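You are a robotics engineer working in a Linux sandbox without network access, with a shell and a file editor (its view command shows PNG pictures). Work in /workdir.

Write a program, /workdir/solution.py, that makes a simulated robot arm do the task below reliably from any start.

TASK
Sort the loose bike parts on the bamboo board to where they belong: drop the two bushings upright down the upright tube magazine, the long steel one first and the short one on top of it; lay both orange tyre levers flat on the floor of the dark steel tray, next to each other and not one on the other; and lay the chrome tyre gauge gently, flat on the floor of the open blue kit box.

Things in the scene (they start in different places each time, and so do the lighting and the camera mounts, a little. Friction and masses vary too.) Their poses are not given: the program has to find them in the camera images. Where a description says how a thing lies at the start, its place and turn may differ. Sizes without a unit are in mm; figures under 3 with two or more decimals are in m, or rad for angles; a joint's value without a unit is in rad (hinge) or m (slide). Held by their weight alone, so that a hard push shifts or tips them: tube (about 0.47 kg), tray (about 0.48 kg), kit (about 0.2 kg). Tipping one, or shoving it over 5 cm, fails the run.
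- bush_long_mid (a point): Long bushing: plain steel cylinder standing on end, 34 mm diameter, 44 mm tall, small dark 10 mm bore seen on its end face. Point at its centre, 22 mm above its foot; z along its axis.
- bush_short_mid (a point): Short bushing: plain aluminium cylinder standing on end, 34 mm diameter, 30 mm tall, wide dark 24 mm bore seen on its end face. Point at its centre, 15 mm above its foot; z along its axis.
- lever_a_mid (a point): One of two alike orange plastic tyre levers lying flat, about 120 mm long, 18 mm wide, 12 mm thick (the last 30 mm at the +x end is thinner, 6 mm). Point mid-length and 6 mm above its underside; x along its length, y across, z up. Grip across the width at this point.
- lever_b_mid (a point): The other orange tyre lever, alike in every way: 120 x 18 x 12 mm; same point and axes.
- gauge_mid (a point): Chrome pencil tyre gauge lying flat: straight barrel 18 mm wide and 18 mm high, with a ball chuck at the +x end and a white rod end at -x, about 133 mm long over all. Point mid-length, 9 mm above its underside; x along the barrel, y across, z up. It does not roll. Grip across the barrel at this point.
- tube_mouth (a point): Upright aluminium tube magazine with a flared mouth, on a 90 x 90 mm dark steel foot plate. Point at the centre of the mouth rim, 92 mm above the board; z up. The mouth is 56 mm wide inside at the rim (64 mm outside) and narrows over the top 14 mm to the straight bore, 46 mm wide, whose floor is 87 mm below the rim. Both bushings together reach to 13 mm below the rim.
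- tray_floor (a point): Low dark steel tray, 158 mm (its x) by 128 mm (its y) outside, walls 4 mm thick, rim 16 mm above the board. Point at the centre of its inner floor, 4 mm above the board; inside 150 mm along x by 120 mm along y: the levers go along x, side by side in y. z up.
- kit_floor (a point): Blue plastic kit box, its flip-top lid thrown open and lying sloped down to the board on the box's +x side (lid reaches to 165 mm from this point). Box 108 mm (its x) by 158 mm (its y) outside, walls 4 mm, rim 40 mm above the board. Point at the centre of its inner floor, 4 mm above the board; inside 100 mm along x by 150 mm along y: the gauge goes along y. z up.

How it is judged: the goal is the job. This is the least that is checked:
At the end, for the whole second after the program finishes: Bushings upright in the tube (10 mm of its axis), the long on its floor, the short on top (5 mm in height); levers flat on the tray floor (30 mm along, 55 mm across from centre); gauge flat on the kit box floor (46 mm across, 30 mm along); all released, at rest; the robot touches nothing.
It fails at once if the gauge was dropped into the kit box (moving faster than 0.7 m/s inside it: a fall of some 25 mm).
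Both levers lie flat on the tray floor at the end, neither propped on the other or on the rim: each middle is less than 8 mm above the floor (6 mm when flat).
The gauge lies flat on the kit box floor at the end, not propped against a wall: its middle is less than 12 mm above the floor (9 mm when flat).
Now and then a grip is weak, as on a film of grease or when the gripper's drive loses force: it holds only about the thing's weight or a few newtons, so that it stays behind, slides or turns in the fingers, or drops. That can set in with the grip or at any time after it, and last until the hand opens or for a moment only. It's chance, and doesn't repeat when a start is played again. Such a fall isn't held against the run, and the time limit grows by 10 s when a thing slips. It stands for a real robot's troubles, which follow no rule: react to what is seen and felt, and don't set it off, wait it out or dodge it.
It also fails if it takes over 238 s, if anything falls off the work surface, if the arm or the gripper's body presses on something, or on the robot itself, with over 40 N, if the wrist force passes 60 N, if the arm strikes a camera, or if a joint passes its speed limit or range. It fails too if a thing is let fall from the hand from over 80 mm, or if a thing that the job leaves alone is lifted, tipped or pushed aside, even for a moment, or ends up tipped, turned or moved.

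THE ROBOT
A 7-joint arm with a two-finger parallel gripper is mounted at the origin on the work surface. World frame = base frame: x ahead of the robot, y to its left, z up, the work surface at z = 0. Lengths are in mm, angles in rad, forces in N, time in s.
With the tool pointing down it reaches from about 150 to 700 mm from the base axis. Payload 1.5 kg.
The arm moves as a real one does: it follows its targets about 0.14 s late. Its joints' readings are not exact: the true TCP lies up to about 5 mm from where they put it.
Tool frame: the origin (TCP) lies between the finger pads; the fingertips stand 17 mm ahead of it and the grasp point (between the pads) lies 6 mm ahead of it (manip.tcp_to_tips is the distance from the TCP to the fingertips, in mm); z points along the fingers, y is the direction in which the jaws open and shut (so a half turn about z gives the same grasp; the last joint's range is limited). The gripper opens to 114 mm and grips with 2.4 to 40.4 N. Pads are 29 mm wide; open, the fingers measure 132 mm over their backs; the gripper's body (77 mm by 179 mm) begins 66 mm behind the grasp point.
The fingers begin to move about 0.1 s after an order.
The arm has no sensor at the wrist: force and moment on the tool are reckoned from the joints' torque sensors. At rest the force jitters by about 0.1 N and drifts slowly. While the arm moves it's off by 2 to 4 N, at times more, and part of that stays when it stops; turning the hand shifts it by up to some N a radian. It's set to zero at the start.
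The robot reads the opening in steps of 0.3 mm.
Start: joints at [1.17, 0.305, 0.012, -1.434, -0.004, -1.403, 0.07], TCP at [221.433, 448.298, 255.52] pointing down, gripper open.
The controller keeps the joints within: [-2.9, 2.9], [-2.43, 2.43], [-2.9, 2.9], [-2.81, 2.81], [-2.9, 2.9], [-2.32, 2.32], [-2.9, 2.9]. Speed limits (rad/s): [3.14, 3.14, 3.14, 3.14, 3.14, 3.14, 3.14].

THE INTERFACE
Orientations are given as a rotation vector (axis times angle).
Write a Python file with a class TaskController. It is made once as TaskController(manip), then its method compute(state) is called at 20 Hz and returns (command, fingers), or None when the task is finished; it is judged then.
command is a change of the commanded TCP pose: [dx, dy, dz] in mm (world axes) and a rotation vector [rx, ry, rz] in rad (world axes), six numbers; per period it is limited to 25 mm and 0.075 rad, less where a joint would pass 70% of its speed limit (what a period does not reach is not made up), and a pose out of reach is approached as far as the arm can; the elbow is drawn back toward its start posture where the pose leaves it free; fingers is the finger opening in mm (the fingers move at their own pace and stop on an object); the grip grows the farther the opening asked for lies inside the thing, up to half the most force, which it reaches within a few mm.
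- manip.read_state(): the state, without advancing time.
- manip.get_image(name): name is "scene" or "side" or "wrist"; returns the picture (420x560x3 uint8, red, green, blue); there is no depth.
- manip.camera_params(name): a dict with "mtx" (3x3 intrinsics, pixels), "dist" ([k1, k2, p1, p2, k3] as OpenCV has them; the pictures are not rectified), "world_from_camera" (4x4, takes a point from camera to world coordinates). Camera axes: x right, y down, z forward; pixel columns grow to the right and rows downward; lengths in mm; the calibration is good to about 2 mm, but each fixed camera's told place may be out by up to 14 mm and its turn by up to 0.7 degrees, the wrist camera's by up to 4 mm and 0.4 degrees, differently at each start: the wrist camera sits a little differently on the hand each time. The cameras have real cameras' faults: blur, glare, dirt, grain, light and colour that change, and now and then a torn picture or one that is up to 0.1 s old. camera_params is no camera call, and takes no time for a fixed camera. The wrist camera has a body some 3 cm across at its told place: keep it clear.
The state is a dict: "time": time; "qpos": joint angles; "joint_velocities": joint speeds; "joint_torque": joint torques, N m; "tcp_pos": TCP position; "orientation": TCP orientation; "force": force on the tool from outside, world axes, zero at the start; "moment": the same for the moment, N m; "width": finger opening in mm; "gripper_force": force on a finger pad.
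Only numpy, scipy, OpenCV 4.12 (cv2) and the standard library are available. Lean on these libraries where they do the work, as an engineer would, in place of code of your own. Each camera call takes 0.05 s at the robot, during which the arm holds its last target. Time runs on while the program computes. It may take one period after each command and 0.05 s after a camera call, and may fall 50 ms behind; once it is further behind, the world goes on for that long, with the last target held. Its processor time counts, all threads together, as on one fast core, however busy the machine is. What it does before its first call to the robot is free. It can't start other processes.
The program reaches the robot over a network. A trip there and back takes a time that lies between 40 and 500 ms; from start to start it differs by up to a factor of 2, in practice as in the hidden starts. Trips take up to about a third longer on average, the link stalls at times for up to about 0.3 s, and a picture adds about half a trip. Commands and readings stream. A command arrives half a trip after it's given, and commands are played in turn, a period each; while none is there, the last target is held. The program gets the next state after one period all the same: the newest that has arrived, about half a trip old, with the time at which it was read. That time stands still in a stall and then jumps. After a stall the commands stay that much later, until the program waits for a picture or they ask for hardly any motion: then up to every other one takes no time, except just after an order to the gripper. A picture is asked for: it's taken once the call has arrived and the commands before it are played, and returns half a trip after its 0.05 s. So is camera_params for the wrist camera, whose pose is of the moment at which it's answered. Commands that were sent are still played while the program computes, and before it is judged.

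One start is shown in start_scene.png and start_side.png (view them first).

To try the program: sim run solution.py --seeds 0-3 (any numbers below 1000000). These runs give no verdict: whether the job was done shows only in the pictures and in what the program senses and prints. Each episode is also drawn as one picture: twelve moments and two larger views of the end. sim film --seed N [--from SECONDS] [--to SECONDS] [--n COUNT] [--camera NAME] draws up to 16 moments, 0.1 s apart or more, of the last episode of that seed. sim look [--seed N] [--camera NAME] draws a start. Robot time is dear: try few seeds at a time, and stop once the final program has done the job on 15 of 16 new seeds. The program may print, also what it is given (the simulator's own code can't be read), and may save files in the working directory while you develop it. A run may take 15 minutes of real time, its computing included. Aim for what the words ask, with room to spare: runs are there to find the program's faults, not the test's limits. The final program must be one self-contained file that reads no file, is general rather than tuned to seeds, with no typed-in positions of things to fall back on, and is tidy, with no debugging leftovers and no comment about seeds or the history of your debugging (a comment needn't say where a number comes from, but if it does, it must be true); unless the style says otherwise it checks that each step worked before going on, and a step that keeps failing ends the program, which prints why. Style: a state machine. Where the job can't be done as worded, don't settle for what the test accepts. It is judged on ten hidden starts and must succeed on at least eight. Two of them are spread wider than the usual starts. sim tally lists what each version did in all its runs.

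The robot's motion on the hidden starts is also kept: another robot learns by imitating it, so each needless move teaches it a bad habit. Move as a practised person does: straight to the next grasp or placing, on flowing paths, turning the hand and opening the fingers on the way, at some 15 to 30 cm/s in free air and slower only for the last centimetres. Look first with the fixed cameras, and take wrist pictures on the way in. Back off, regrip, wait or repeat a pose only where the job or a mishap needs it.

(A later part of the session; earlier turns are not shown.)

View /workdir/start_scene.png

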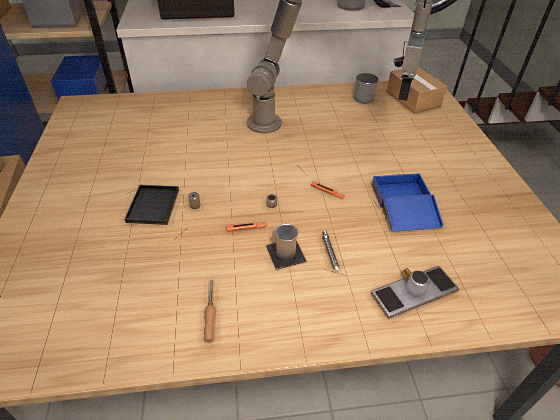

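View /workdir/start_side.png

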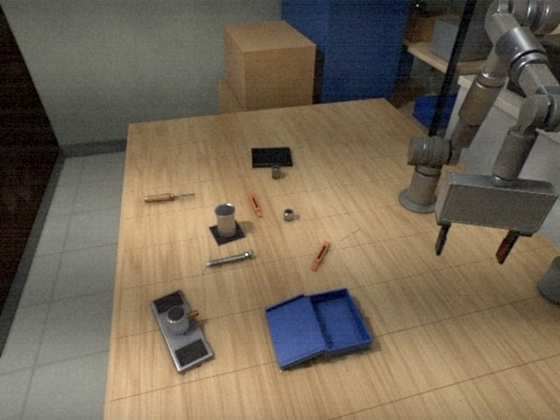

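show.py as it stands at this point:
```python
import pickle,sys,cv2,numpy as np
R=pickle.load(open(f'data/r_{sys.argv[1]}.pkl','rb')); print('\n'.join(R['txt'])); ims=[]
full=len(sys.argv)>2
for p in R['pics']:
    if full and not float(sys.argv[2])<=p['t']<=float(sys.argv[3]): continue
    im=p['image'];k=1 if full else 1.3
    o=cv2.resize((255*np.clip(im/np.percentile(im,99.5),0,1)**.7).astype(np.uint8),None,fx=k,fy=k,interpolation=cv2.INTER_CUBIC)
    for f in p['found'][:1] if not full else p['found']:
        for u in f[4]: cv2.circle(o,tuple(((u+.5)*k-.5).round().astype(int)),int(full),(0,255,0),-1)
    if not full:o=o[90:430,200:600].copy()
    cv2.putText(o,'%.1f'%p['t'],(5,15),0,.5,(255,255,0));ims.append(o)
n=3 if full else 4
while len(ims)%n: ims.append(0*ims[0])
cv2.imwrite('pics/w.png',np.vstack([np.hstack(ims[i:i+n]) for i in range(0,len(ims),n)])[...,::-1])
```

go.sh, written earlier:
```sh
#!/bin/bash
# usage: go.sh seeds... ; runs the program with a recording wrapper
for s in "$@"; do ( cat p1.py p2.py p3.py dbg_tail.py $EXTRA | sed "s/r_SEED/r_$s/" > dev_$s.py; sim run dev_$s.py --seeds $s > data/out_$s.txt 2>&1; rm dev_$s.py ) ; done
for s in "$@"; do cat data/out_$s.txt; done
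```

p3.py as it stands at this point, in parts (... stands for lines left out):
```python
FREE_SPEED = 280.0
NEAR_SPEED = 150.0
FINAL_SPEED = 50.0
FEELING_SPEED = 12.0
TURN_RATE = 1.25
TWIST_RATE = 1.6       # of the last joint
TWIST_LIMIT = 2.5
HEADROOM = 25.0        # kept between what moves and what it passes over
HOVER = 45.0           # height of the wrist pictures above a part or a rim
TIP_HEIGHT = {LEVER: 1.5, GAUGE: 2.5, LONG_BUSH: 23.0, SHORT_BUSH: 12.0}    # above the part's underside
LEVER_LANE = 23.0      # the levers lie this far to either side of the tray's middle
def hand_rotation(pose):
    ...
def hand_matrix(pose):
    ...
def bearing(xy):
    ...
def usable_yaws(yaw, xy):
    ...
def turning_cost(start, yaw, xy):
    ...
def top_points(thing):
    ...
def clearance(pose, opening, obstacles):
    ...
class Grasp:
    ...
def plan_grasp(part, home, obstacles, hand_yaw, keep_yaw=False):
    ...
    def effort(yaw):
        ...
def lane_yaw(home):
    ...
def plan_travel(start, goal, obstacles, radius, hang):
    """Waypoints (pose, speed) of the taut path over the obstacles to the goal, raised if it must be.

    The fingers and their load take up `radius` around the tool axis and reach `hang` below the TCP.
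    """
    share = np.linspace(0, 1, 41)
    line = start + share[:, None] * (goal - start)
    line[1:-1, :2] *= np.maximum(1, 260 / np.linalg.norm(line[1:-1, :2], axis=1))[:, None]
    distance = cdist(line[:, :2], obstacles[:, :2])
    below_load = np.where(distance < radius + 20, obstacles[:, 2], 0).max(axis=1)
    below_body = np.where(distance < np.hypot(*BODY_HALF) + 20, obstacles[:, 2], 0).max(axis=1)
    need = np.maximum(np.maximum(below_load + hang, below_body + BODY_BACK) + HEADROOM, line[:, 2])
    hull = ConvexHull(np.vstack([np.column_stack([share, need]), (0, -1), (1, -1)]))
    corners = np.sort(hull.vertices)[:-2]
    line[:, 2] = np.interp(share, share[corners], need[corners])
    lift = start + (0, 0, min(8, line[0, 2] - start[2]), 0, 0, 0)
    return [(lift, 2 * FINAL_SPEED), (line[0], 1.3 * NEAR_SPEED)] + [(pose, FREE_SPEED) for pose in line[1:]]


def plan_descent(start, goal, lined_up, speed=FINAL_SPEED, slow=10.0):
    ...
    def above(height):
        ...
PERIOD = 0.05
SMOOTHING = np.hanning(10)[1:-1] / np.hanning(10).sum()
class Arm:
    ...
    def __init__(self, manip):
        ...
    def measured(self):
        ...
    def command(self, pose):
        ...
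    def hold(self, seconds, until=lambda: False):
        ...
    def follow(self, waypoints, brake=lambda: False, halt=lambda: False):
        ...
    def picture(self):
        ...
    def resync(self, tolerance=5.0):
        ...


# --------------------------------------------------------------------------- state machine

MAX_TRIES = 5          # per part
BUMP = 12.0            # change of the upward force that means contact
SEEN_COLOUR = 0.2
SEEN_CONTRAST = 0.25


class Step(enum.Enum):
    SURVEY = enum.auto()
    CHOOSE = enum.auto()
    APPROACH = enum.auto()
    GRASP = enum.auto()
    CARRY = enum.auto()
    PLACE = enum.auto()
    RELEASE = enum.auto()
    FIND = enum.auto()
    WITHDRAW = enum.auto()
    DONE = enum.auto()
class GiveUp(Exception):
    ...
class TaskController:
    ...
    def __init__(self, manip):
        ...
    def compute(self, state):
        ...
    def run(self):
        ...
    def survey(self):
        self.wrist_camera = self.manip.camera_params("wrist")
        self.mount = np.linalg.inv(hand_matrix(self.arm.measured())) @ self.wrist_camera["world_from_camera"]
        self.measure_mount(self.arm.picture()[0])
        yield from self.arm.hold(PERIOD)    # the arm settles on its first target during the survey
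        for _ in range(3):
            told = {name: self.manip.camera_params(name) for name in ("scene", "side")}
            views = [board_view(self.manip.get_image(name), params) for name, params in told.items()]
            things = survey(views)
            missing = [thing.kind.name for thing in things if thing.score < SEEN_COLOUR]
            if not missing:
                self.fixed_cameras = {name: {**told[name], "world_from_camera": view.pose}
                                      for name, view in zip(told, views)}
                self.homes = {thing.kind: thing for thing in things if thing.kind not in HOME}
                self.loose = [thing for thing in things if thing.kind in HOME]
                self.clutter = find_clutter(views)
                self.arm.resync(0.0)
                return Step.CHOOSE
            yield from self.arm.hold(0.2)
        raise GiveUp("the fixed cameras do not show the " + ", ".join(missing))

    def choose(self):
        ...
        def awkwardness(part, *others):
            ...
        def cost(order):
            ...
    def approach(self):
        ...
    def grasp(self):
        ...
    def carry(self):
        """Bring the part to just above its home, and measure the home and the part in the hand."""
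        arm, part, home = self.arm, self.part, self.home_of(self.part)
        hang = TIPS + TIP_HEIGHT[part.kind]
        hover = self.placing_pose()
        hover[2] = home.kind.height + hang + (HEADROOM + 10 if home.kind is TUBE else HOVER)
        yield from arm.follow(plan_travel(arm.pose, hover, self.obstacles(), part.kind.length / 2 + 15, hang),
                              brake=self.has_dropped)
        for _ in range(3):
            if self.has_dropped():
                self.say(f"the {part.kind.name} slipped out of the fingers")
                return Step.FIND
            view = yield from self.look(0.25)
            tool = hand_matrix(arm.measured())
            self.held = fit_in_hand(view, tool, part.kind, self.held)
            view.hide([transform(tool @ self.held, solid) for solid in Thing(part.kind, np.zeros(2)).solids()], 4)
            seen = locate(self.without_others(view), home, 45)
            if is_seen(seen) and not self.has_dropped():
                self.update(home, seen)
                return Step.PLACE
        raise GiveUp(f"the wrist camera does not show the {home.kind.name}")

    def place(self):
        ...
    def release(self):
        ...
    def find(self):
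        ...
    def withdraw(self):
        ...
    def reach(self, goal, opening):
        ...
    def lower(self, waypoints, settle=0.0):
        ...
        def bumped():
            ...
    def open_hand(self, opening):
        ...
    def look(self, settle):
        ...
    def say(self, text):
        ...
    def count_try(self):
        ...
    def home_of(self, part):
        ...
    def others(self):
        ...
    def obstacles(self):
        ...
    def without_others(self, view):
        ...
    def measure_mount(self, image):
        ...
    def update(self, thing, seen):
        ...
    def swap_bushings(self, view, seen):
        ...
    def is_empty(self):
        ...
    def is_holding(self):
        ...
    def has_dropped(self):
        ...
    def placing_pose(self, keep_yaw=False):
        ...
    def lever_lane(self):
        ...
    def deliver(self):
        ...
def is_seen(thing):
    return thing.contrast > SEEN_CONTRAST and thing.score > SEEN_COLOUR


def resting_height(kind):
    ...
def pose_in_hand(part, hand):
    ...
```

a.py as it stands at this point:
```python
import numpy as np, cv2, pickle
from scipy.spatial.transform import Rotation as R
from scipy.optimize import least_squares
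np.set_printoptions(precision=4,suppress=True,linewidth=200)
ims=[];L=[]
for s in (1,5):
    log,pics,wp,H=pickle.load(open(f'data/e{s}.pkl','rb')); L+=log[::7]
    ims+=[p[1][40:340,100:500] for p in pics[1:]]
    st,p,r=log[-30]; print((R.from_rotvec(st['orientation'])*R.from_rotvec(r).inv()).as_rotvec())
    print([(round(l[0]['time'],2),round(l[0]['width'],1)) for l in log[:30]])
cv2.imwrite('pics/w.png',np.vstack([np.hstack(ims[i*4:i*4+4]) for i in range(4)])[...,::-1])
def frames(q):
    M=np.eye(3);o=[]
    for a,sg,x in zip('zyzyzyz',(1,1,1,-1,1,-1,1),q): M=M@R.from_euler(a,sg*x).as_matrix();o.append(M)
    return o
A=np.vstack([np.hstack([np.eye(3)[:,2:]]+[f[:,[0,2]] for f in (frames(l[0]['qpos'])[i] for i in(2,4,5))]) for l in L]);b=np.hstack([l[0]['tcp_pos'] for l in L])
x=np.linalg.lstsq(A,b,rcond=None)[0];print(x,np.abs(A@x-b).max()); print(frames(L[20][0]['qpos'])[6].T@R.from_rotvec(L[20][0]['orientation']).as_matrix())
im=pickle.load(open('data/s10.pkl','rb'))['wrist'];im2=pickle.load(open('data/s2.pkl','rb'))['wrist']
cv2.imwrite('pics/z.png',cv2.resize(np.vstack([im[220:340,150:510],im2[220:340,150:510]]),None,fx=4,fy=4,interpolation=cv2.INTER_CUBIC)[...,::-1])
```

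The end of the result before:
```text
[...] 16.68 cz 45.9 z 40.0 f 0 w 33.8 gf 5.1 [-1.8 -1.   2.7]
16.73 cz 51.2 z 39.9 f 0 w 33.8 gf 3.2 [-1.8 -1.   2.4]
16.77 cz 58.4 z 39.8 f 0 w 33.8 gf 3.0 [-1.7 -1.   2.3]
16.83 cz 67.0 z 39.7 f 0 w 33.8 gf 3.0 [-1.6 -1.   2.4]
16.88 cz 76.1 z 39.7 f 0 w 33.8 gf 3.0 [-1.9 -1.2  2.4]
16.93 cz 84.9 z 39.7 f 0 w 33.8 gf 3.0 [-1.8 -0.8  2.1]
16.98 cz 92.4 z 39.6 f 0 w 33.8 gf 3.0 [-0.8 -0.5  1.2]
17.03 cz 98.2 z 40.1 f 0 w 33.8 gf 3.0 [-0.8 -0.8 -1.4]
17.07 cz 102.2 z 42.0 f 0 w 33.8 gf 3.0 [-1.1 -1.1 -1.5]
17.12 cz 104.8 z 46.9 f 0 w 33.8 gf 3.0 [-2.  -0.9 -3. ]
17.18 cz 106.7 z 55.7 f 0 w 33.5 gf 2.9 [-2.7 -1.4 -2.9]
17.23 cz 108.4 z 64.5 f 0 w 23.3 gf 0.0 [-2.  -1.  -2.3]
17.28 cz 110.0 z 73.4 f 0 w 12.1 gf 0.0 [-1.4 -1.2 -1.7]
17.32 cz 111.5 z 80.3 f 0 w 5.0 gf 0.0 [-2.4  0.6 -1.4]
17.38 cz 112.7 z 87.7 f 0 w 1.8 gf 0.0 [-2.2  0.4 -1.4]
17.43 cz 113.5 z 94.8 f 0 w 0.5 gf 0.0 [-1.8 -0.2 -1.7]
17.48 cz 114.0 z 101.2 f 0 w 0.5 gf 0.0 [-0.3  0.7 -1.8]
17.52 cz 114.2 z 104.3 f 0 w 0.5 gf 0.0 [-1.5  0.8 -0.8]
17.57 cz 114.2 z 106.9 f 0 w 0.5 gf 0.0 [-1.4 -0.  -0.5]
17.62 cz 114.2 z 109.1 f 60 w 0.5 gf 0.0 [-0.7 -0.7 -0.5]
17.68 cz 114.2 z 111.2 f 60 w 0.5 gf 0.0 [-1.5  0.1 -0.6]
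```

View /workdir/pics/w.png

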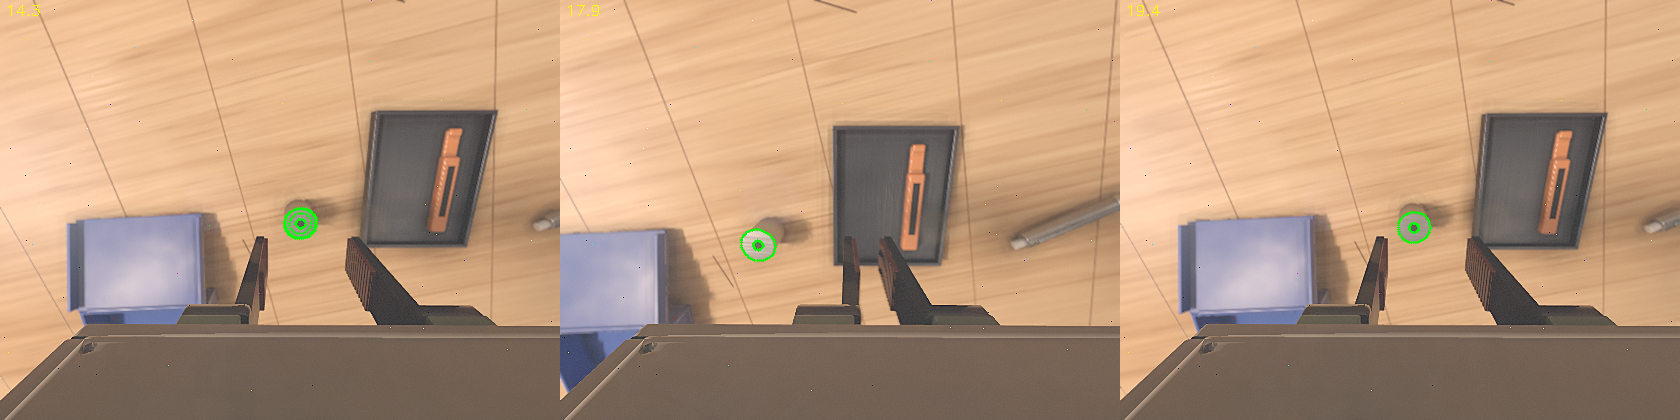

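```bash
cd /workdir; python3 - <<'E'
s=open('p3.py').read()
s=s.replace("return thing.contrast > SEEN_CONTRAST and thing.score > SEEN_COLOUR","return thing.contrast > SEEN_CONTRAST and (thing.score > SEEN_COLOUR or thing.kind is TUBE)").replace("SEEN_CONTRAST = 0.25","SEEN_CONTRAST = 0.3")
s=s.replace("yield from self.arm.hold(PERIOD)    # the arm settles on its first target during the survey","yield self.arm.command(self.arm.pose - (0, 0, 0.5, 0, 0, 0))    # it settles on this during the survey")
s=s.replace("view = yield from self.look(0.25)","view = yield from self.look(0.4 if home.kind is TUBE else 0.2)")
s=s.replace('''    return [(lift, 2 * FINAL_SPEED), (line[0], 1.3 * NEAR_SPEED)] + [(pose, FREE_SPEED) for pose in line[1:]]''','''    speeds = np.interp(np.linalg.norm(line[:, :3] - line[-1, :3], axis=1), (0, 40), (NEAR_SPEED, FREE_SPEED))
    return [(lift, 2 * FINAL_SPEED), (line[0], 1.3 * NEAR_SPEED), *zip(line[1:], speeds[1:])]''')
open('p3.py','w').write(s)
E
./go.sh 1 3 20 10; python3 show.py 20
```

View /workdir/pics/w.png

```text
seed 1: ran (51.77 s, 1.93 s of it while the program computed)
  peaks (forces smoothed over 0.04 s; joint_speed as a share of its limit): {'wrist_N': 7.32, 'joint_speed': 0.47}
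  printed:
    [ 11.9 s] the tyre lever is in the tray
    [ 20.7 s] the long bushing is in the tube
    [ 29.9 s] the tyre gauge is in the kit box
    [ 38.4 s] the short bushing is in the tube
    [ 48.4 s] the tyre lever is in the tray
    [ 49.1 s] all parts are sorted
    weak [(24.6, 1)] 1
seed 1 drawn, picture: /workdir/pics/film_32_1.png
1 run
seed 3: ran (51.53 s, 2.02 s of it while the program computed)
  peaks (forces smoothed over 0.04 s; joint_speed as a share of its limit): {'wrist_N': 7.21, 'joint_speed': 0.3}
  printed:
    [ 11.0 s] the tyre lever is in the tray
    [ 21.0 s] the long bushing is in the tube
    [ 30.6 s] the tyre lever is in the tray
    [ 39.3 s] the short bushing is in the tube
    [ 48.0 s] the tyre gauge is in the kit box
    [ 48.8 s] all parts are sorted
    weak [(16.5, 12), (34.4, 11)] 2
seed 3 drawn, picture: /workdir/pics/film_33_3.png
1 run
seed 20: ran (53.57 s, 3.58 s of it while the program computed)
  peaks (forces smoothed over 0.04 s; joint_speed as a share of its limit): {'wrist_N': 14.52, 'joint_speed': 0.48}
  printed:
    [ 12.0 s] the tyre gauge is in the kit box
    [ 20.7 s] the long bushing is in the tube
    [ 24.9 s] missed the tyre lever
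    [ 30.9 s] missed the tyre lever
    [ 37.0 s] missed the tyre lever
    [ 43.0 s] missed the tyre lever
    [ 49.1 s] missed the tyre lever
    [ 50.5 s] giving up in step APPROACH: the tyre lever is not in its place after 5 tries
    weak [(24.8, 7), (30.9, 1), (36.9, 7), (43.0, 7), (49.1, 8)] 6
seed 20 drawn, picture: /workdir/pics/film_34_20.png
1 run
seed 10: ran (53.62 s, 2.03 s of it while the program computed)
  peaks (forces smoothed over 0.04 s; joint_speed as a share of its limit): {'wrist_N': 7.92, 'joint_speed': 0.46}
  printed:
    [ 12.0 s] the tyre lever is in the tray
    [ 21.8 s] the long bushing is in the tube
    [ 30.6 s] the tyre lever is in the tray
    [ 39.8 s] the tyre gauge is in the kit box
    [ 50.0 s] the short bushing is in the tube
    [ 50.8 s] all parts are sorted
    weak [] 0
seed 10 drawn, picture: /workdir/pics/film_35_10.png
1 run
0.0 ('mount', ([ 0.38, -0.5 ,  1.75]), 0.65)
0.6 ('sync', ([ 3.01, -2.21,  0.42]))
5.0 ('mount', ([ 0.5, -0.5,  1.5]), 0.53) ('tyre gauge', ([-15.7,   6.8]), -0.06, 'col 0.79 con 0.46') ('grasp', Grasp(pose=([402.36, 166.66,  19.5 ,   2.3 ,   0.  ,   0.  ]), opening=40, awkwardness=0.0, clearance=100.0)) ('sync', ([-0.07, -0.84,  0.2 ]))
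9.4 ('inhand', ([-2.2, -0.1,  0. ]), 0.53, ([-0.38,  8.12,  0.21]), 0.54) ('kit box', ([-3.6,  2.5]), 0.0, 'col 0.36 con 0.54') ('sync', ([-0.4 ,  0.36, -0.42]))
11.5 ('mount', ([-0.12, -1.88,  4.5 ]), 0.11) ('tyre gauge', ([-0.1, -5. ]), 0.01, 'col 0.52 con 0.51') ('verify', ([ 0.5, -5. ]), 0.01) ** the tyre gauge is in the kit box
13.9 ('mount', ([ 0.25, -0.38,  2.25]), 0.54) ('long bushing', ([-4.9,  0.6]), 0.0, 'col 0.96 con 0.57') ('short bushing', ([ 0. , -4.8]), 0.0, 'col 0.98 con 0.38') ('grasp', Grasp(pose=([ 594.96, -212.71,   40.  ,    1.45,    0.  ,    0.  ]), opening=56, awkwardness=0.0, clearance=26.300734537812144)) ('sync', ([0.38, 1.14, 0.03]))
18.1 ('inhand', ([-1.4,  2.9,  0. ]), 0.69, ([-1.12,  4.38,  0.08]), 0.75) ('tube', ([-5. ,  2.1]), 0.0, 'col 0.11 con 0.71') ('sync', ([ 0.05,  0.53, -0.26]))
20.3 ('long bushing', ([-2.8,  0.6]), -0.86, 'col 0.33 con 0.59') ('short bushing', ([4.1, 9. ]), -0.86, 'col 0.36 con 0.38') ('verify', ([-2.8,  0.6]), 0.0) ** the long bushing is in the tube
22.1 ('tyre lever', ([-4.5, -3. ]), 0.02, 'col 0.64 con 0.54') ('grasp', Grasp(pose=([ 509.3 , -286.05,   23.06,    0.57,    0.  ,   -0.2 ]), opening=40, awkwardness=8.594368903897939, clearance=10.354947526786093)) ('sync', ([-0.24, -0.34, -0.02]))
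24.9 ** missed the tyre lever
25.9 ('tyre lever', ([2.1, 0.3]), 0.0, 'col 0.52 con 0.61')
28.2 ('tyre lever', ([-0.2,  1.9]), -0.0, 'col 0.69 con 0.52') ('grasp', Grasp(pose=([ 511.2 , -283.89,   23.06,    0.57,    0.  ,   -0.2 ]), opening=40, awkwardness=8.147641364606665, clearance=10.907480309134819)) ('sync', ([-0.47, -0.25,  0.46]))
30.9 ** missed the tyre lever
31.9 ('tyre lever', ([-0.1, -1.3]), 0.0, 'col 0.52 con 0.60')
34.2 ('tyre lever', ([-1. , -0.2]), -0.01, 'col 0.69 con 0.53') ('grasp', Grasp(pose=([ 510.2 , -285.31,   23.06,    0.56,    0.  ,   -0.2 ]), opening=40, awkwardness=8.363594047272107, clearance=10.62905299251567)) ('sync', ([0.04, 0.58, 0.23]))
37.0 ** missed the tyre lever
38.0 ('tyre lever', ([ 0.9, -0.2]), 0.0, 'col 0.53 con 0.61')
40.3 ('tyre lever', ([0.2, 1.2]), 0.02, 'col 0.67 con 0.53') ('grasp', Grasp(pose=([ 511.23, -284.28,   23.06,    0.58,    0.  ,   -0.2 ]), opening=40, awkwardness=8.494518975416518, clearance=10.470931455024195)) ('sync', ([-0.38, -0.18,  0.26]))
43.0 ** missed the tyre lever
44.0 ('tyre lever', ([ 0. , -0.9]), 0.0, 'col 0.52 con 0.60')
46.4 ('tyre lever', ([-1.4, -0.1]), 0.01, 'col 0.69 con 0.53') ('grasp', Grasp(pose=([ 509.82, -285.24,   23.06,    0.58,    0.  ,   -0.2 ]), opening=40, awkwardness=8.67464505454498, clearance=10.264310578415076)) ('sync', ([0.17, 0.49, 0.41]))
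49.1 ** missed the tyre lever
50.1 ('tyre lever', ([ 1.6, -0.2]), 0.0, 'col 0.53 con 0.60') ** giving up in step APPROACH: the tyre lever is not in its place after 5 tries
```

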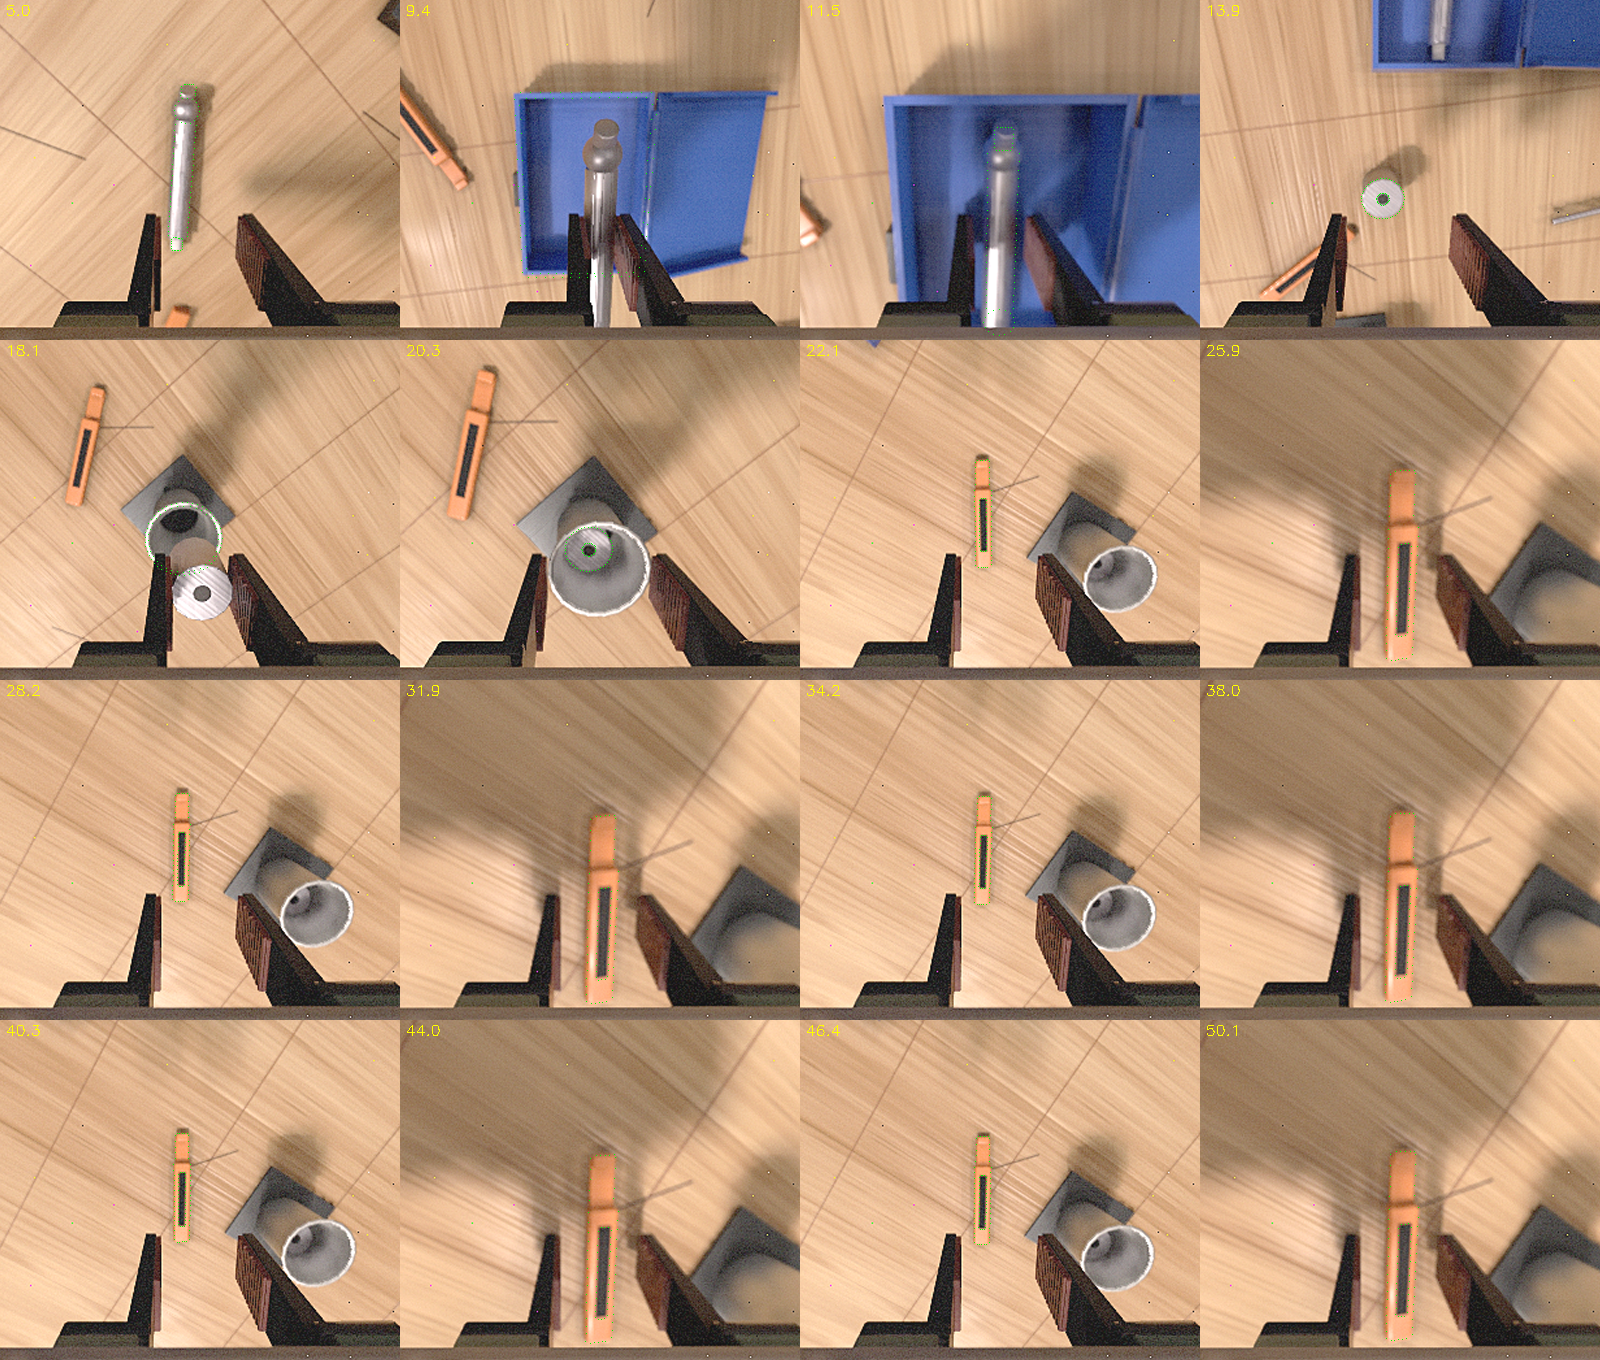

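```bash
cd /workdir; cat > ex_tail.py <<'E'

import pickle
class TaskController:
    def __init__(s,m): s.a=Arm(m); s.g=s.run(); s.log=[]; s.m=m
    def compute(s,st):
        s.a.state=st; s.log.append(st); r=next(s.g,None)
        if r is None: pickle.dump((s.log,s.pics),open('/workdir/data/touch.pkl','wb'))
        return r
    def run(s):
        a=s.a; s.pics=[]; yield a.command(a.pose-(0,0,.5,0,0,0)); yield from a.hold(.8); a.resync(0); a.fingers=30
        for xy in ((300,570),(330,250),(250,-620)):
            p=np.array([*xy,140,bearing(xy),0,0]); yield from a.follow([(p,280),(p-(0,0,118,0,0,0),150)]); yield from a.hold(.4)
            f0=a.state['force'][2]; n=len(s.log)
            yield from a.follow([(p-(0,0,134,0,0,0),10)],halt=lambda:a.state['force'][2]-f0>4); yield from a.hold(.5)
            print(xy,a.pose[2],[(round(float(l['tcp_pos'][2]),1),round(float(l['force'][2]-f0),1)) for l in s.log[n::2]])
            yield from a.follow([(p,200)])
        for p in ([450,-300,150,-.6,-.78,0],[450,-300,150,1.,.78,0],[500,0,150,0,0,.3],[650,100,200,0,0,0]):
            yield from a.follow([(np.array(p,float),280)]); yield from a.hold(.6); print(p,(a.measured()-a.pose).round(2),a.state['qpos'].round(2))
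        for n in('scene','side'): s.pics.append((s.m.get_image(n),s.m.camera_params(n),a.measured()))
E
cat p1.py p2.py p3.py ex_tail.py > ex.py; sim run ex.py --seeds 1
cat > a.py <<'E'
exec(open('t4.py').read())
log,pics=pickle.load(open('data/touch.pkl','rb'));ims=[]
for im,p,pose in pics:
    v=View(im,p);T=hand_matrix(pose);c=v.project(transform(T,(0,0,-70))).astype(int)-70
    o=cv2.resize(im,None,fx=5,fy=5,interpolation=cv2.INTER_CUBIC)
    for so,col in ((prism(rectangle(77,179),-60),(255,0,0)),(prism(rectangle(40,179),-80),(0,255,0)),(prism(rectangle(29,48),17),(0,255,255))):
        cv2.polylines(o,[(v.project(transform(T,so))*5+2).astype(np.int32)],True,col)
    ims.append(o[c[1]*5:c[1]*5+700,c[0]*5:c[0]*5+700])
cv2.imwrite('pics/z.png',np.hstack(ims)[...,::-1])
def frames(q):
    M=np.eye(3);o=[]
    for a,sg,x in zip('zyzyzyz',(1,1,1,-1,1,-1,1),q): M=M@Rotation.from_euler(a,sg*x).as_matrix();o.append(M)
    return o
A=np.vstack([np.hstack([np.eye(3)[:,2:]]+[f[:,[0,1,2]] for f in (frames(l['qpos'])[i] for i in(2,4,5))]) for l in log]);b=np.hstack([l['tcp_pos'] for l in log])
x=np.linalg.lstsq(A,b,rcond=None)[0];print(x,np.abs(A@x-b).max())
E
python3 a.py
```

View /workdir/pics/z.png

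```text
seed 1: ran (30.13 s)
  peaks (forces smoothed over 0.04 s; joint_speed as a share of its limit): {'wrist_N': 27.72, 'joint_speed': 0.66}
  printed:
    (300, 570) 9.25 [(22.3, -0.0), (22.1, 0.2), (22.0, 0.1), (21.8, 0.1), (21.7, 0.2), (21.3, 0.3), (20.6, -0.2), (19.6, -0.2), (18.6, -0.7), (17.7, -0.6), (16.7, -0.2), (15.7, -0.7), (14.6, -0.5), (14.0, 1.4), (14.0, 4.1), (14.0, 7.2), (13.9, 9.6), (13.9, 11.7), (13.9, 12.8), (13.9, 12.8)]
    (330, 250) 11.25 [(23.0, -0.2), (22.3, -0.3), (21.9, 0.0), (21.7, -0.2), (21.6, -0.2), (21.2, -0.0), (20.5, -0.1), (19.6, -0.1), (18.7, 0.1), (17.6, 0.0), (16.6, 0.2), (15.6, 0.3), (15.0, 5.5), (14.9, 10.2), (14.9, 16.5), (14.8, 21.3), (14.8, 23.8), (14.8, 24.3)]
    (250, -620) 8.75 [(20.5, 0.1), (18.6, 0.3), (17.8, -0.1), (18.9, -0.5), (19.9, -1.3), (20.4, -1.3), (20.2, -0.9), (19.5, -0.8), (18.6, -0.6), (17.6, 0.0), (16.6, 0.3), (15.6, 0.5), (14.7, 0.2), (14.0, 1.9), (14.0, 3.6), (13.9, 6.3), (13.9, 8.4), (13.9, 10.2), (13.9, 11.5), (13.8, 11.8)]
    [450, -300, 150, -0.6, -0.78, 0] [ 0.45 -1.08  1.12 -0.01  0.    0.  ] [-0.12  0.24 -0.4  -2.18 -0.15  0.04  0.28]
    [450, -300, 150, 1.0, 0.78, 0] [ 0.38 -1.   -3.79 -0.08 -0.07 -0.1 ] [-0.32  0.56  0.19 -1.63 -0.79 -1.36 -0.76]
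    [500, 0, 150, 0, 0, 0.3] [ 0.3  -2.86 -3.79 -0.07 -0.04 -0.05] [-0.17  0.35  0.11 -1.68  0.24 -1.08 -0.12]
    [650, 100, 200, 0, 0, 0] [-0.31  0.31 -2.51 -0.06 -0.07 -0.04] [ 0.18  0.65  0.11 -1.06 -0.13 -1.39  0.34]
seed 1 drawn, picture: /workdir/pics/film_36_1.png
1 run
[198.   -3.8  -1.9 442.1  10.9 -16.2 373.   -3.4 -16.2 292.5] 25.858964665219787
```

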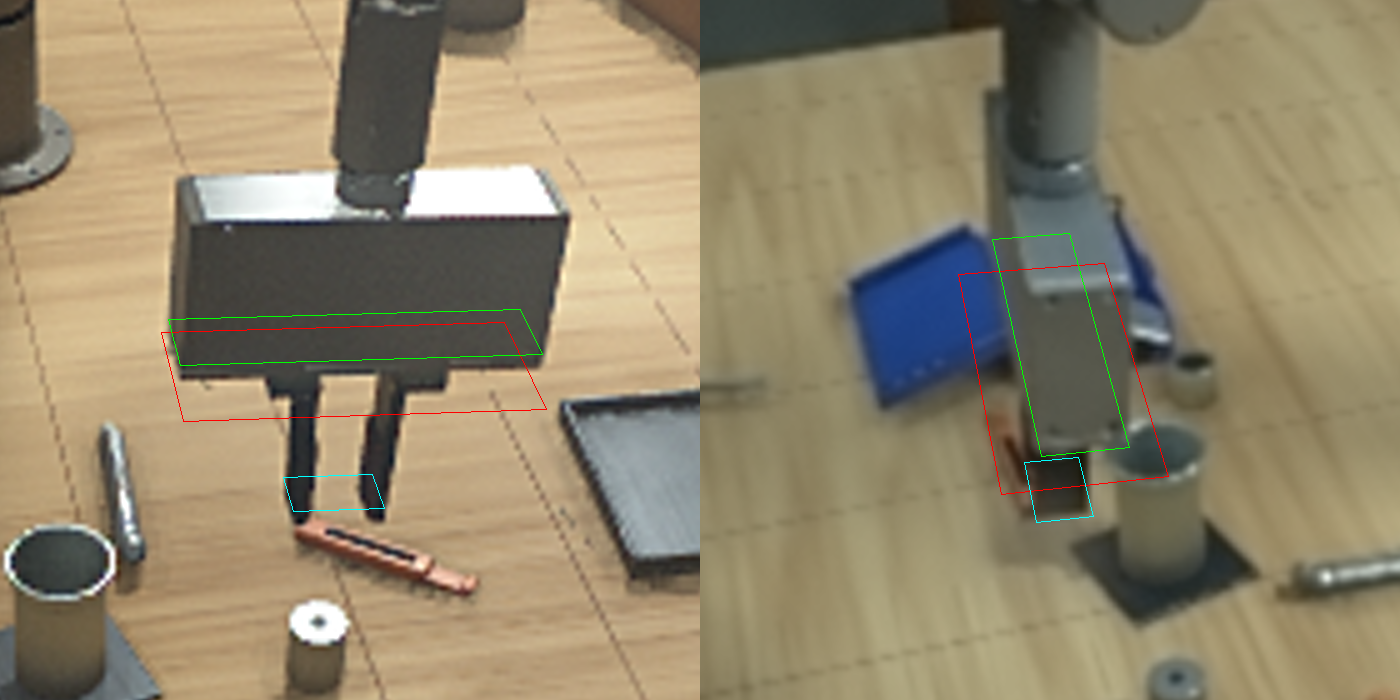

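```bash
cd /workdir; cat > drop.py <<'E'

_T=TaskController
class TaskController(_T):
    def choose(s):
        s.loose=[p for p in s.loose if p.kind in BUSHINGS]; s.drop=False
        return (yield from super().choose())
    def compute(s,st):
        r=super().compute(st)
        if r and r[1]==0 and s.arm.pose[2]>60 and np.linalg.norm(s.arm.pose[:2]-s.homes[TUBE].xy)<170: s.drop=True
        if r and getattr(s,'drop',0): r=(r[0],60)
        return r
    def is_empty(s): return s.drop and s.arm.state['width']>38
    def find(s):
        a=s.arm; a.fingers=60
        v=yield from s.look(.3); locate(v,s.part,150)
        yield from s.reach(np.array([*s.part.xy,130,a.pose[3],0,0]),60)
        v=yield from s.look(.5); locate(v,s.part,150)
        v=yield from s.look(1.5); locate(v,s.part,150)
        return s.deliver()
E
EXTRA=drop.py ./go.sh 9 13 22; for s in 9 13 22; do python3 show.py $s 0 100 >/dev/null; done
cat > a.py <<'E'
exec(open('t4.py').read())
ims=[]
for s in (9,13,22):
    P=load(s)['pics']
    for i,p in enumerate(P):
        if i%4: ims.append((255*np.clip(p['image']/np.percentile(p['image'],99.5),0,1)**.7).astype(np.uint8)[30:330]); print(s,p['t'],p['found'][0][-2:])
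cv2.imwrite('pics/w.png',np.vstack([np.hstack(ims[i:i+3]) for i in range(0,len(ims)-2,3)])[...,::-1])
E
python3 a.py; for s in 9 13 22; do cp data/r_$s.pkl data/r_d$s.pkl; done
```

View /workdir/pics/w.png

```text
seed 9: ran (28.82 s, 1.89 s of it while the program computed)
  peaks (forces smoothed over 0.04 s; joint_speed as a share of its limit): {'wrist_N': 4.89, 'joint_speed': 0.26}
  printed:
    [ 10.6 s] the long bushing slipped out of the fingers
    [ 15.2 s] the long bushing is in the tube
    [ 20.9 s] the short bushing slipped out of the fingers
    [ 25.5 s] the short bushing is in the tube
    [ 26.3 s] all parts are sorted
    weak [] 0
seed 9 drawn, picture: /workdir/pics/film_37_9.png
1 run
seed 13: ran (34.26 s, 1.77 s of it while the program computed)
  peaks (forces smoothed over 0.04 s; joint_speed as a share of its limit): {'wrist_N': 5.14, 'joint_speed': 0.27}
  printed:
    [ 11.1 s] the long bushing slipped out of the fingers
    [ 16.1 s] the long bushing is in the tube
    [ 25.5 s] the short bushing slipped out of the fingers
    [ 30.7 s] the short bushing is in the tube
    [ 31.4 s] all parts are sorted
    weak [(10.6, 8), (25.0, 1)] 2
seed 13 drawn, picture: /workdir/pics/film_38_13.png
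1 run
seed 22: ran (31.28 s, 1.62 s of it while the program computed)
  peaks (forces smoothed over 0.04 s; joint_speed as a share of its limit): {'wrist_N': 7.36, 'joint_speed': 0.25}
  printed:
    [ 10.2 s] the long bushing slipped out of the fingers
    [ 15.1 s] the long bushing is in the tube
    [ 23.0 s] the short bushing slipped out of the fingers
    [ 27.7 s] the short bushing is in the tube
    [ 28.5 s] all parts are sorted
    weak [] 0
seed 22 drawn, picture: /workdir/pics/film_39_22.png
1 run
9 10.8833 (0.3718145787715912, 0.21261249482631683)
9 12.9167 (0.7127728462219238, 0.31939712166786194)
9 14.85 (0.743901252746582, 0.31891095638275146)
9 21.1583 (0.6521744132041931, 0.6394846439361572)
9 23.2 (0.9205196499824524, 0.5276898145675659)
9 25.125 (0.9252047538757324, 0.5237902402877808)
13 11.375 (0.7365751266479492, 0.3263891041278839)
13 13.5583 (0.7239681482315063, 0.2894396185874939)
13 15.5917 (0.702157199382782, 0.2822781205177307)
13 25.7833 (0.8232637047767639, 0.5780422687530518)
13 28.2083 (0.9605118632316589, 0.6988493800163269)
13 30.1833 (0.9626528024673462, 0.6996556520462036)
22 10.4833 (0.42589786648750305, 0.41101646423339844)
22 12.6583 (0.6526287794113159, 0.2815653085708618)
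22 14.6583 (0.651670515537262, 0.27790769934654236)
22 23.275 (0.7944496273994446, 0.30616357922554016)
22 25.3333 (0.8613048195838928, 0.3768240213394165)
22 27.2917 (0.8576492667198181, 0.38296782970428467)
```

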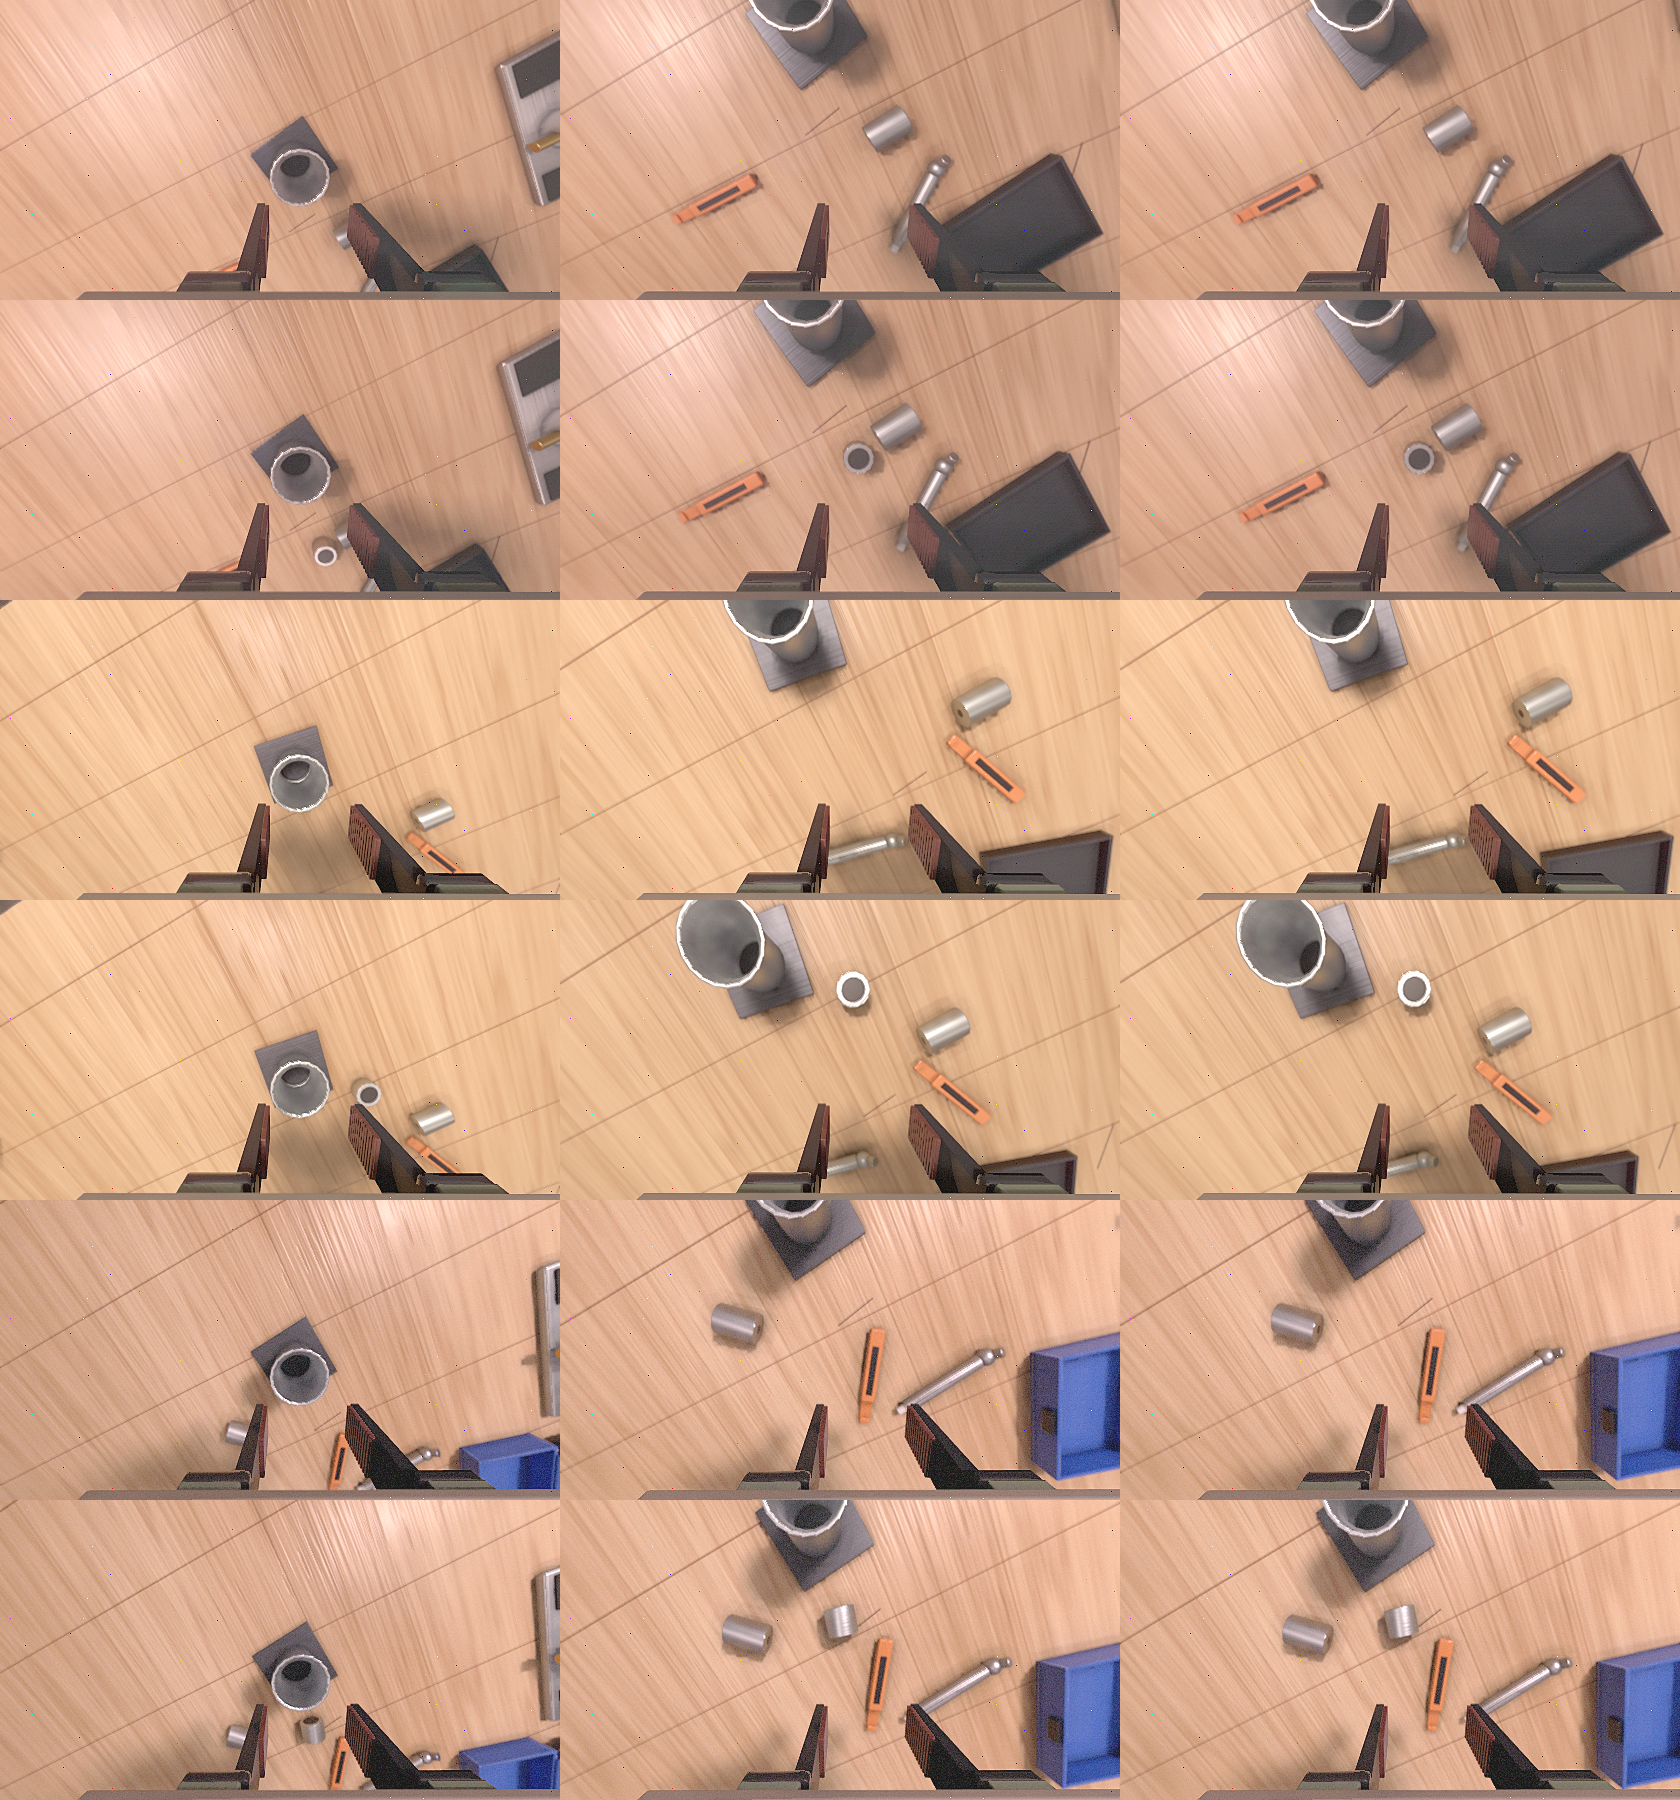

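```bash
cd /workdir; cat > probe.py <<'E'

_T=TaskController
class TaskController(_T):
    def choose(s):
        a=s.arm; t=s.homes[TUBE]; s.part=s.loose[0]; yaw=bearing(t.xy)
        yield from s.reach(np.array([*t.xy,160,yaw,0,0]),40)
        v=yield from s.look(.4); s.update(t,locate(v,t))
        for off,y in (((0,105),yaw+np.pi/2),((62,0),yaw)):
            p=np.array([*(t.xy-turn(y)@(np.array(off)*(1,-1))),140,y,0,0])
            yield from a.follow([(p,200),(p-(0,0,100,0,0,0),100)]); yield from a.hold(.5); f0=a.state['force'][2]
            yield from a.follow([(p-(0,0,128,0,0,0),10)],halt=lambda:a.state['force'][2]-f0>4)
            print(off,a.state['tcp_pos'],a.state['moment']); yield from a.follow([(p,200)])
        return Step.DONE
E
EXTRA=probe.py ./go.sh 13
```

```text
seed 13: ran (22.57 s, 1.55 s of it while the program computed)
  peaks (forces smoothed over 0.04 s; joint_speed as a share of its limit): {'wrist_N': 12.79, 'joint_speed': 0.38}
  printed:
    (0, 105) [381.22 438.49  14.42] [-0.14 -0.07  0.04]
    (62, 0) [409.87 470.82  17.92] [-0.21  0.27  0.  ]
    [ 19.7 s] all parts are sorted
    weak [] 0
seed 13 drawn, picture: /workdir/pics/film_40_13.png
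1 run
```

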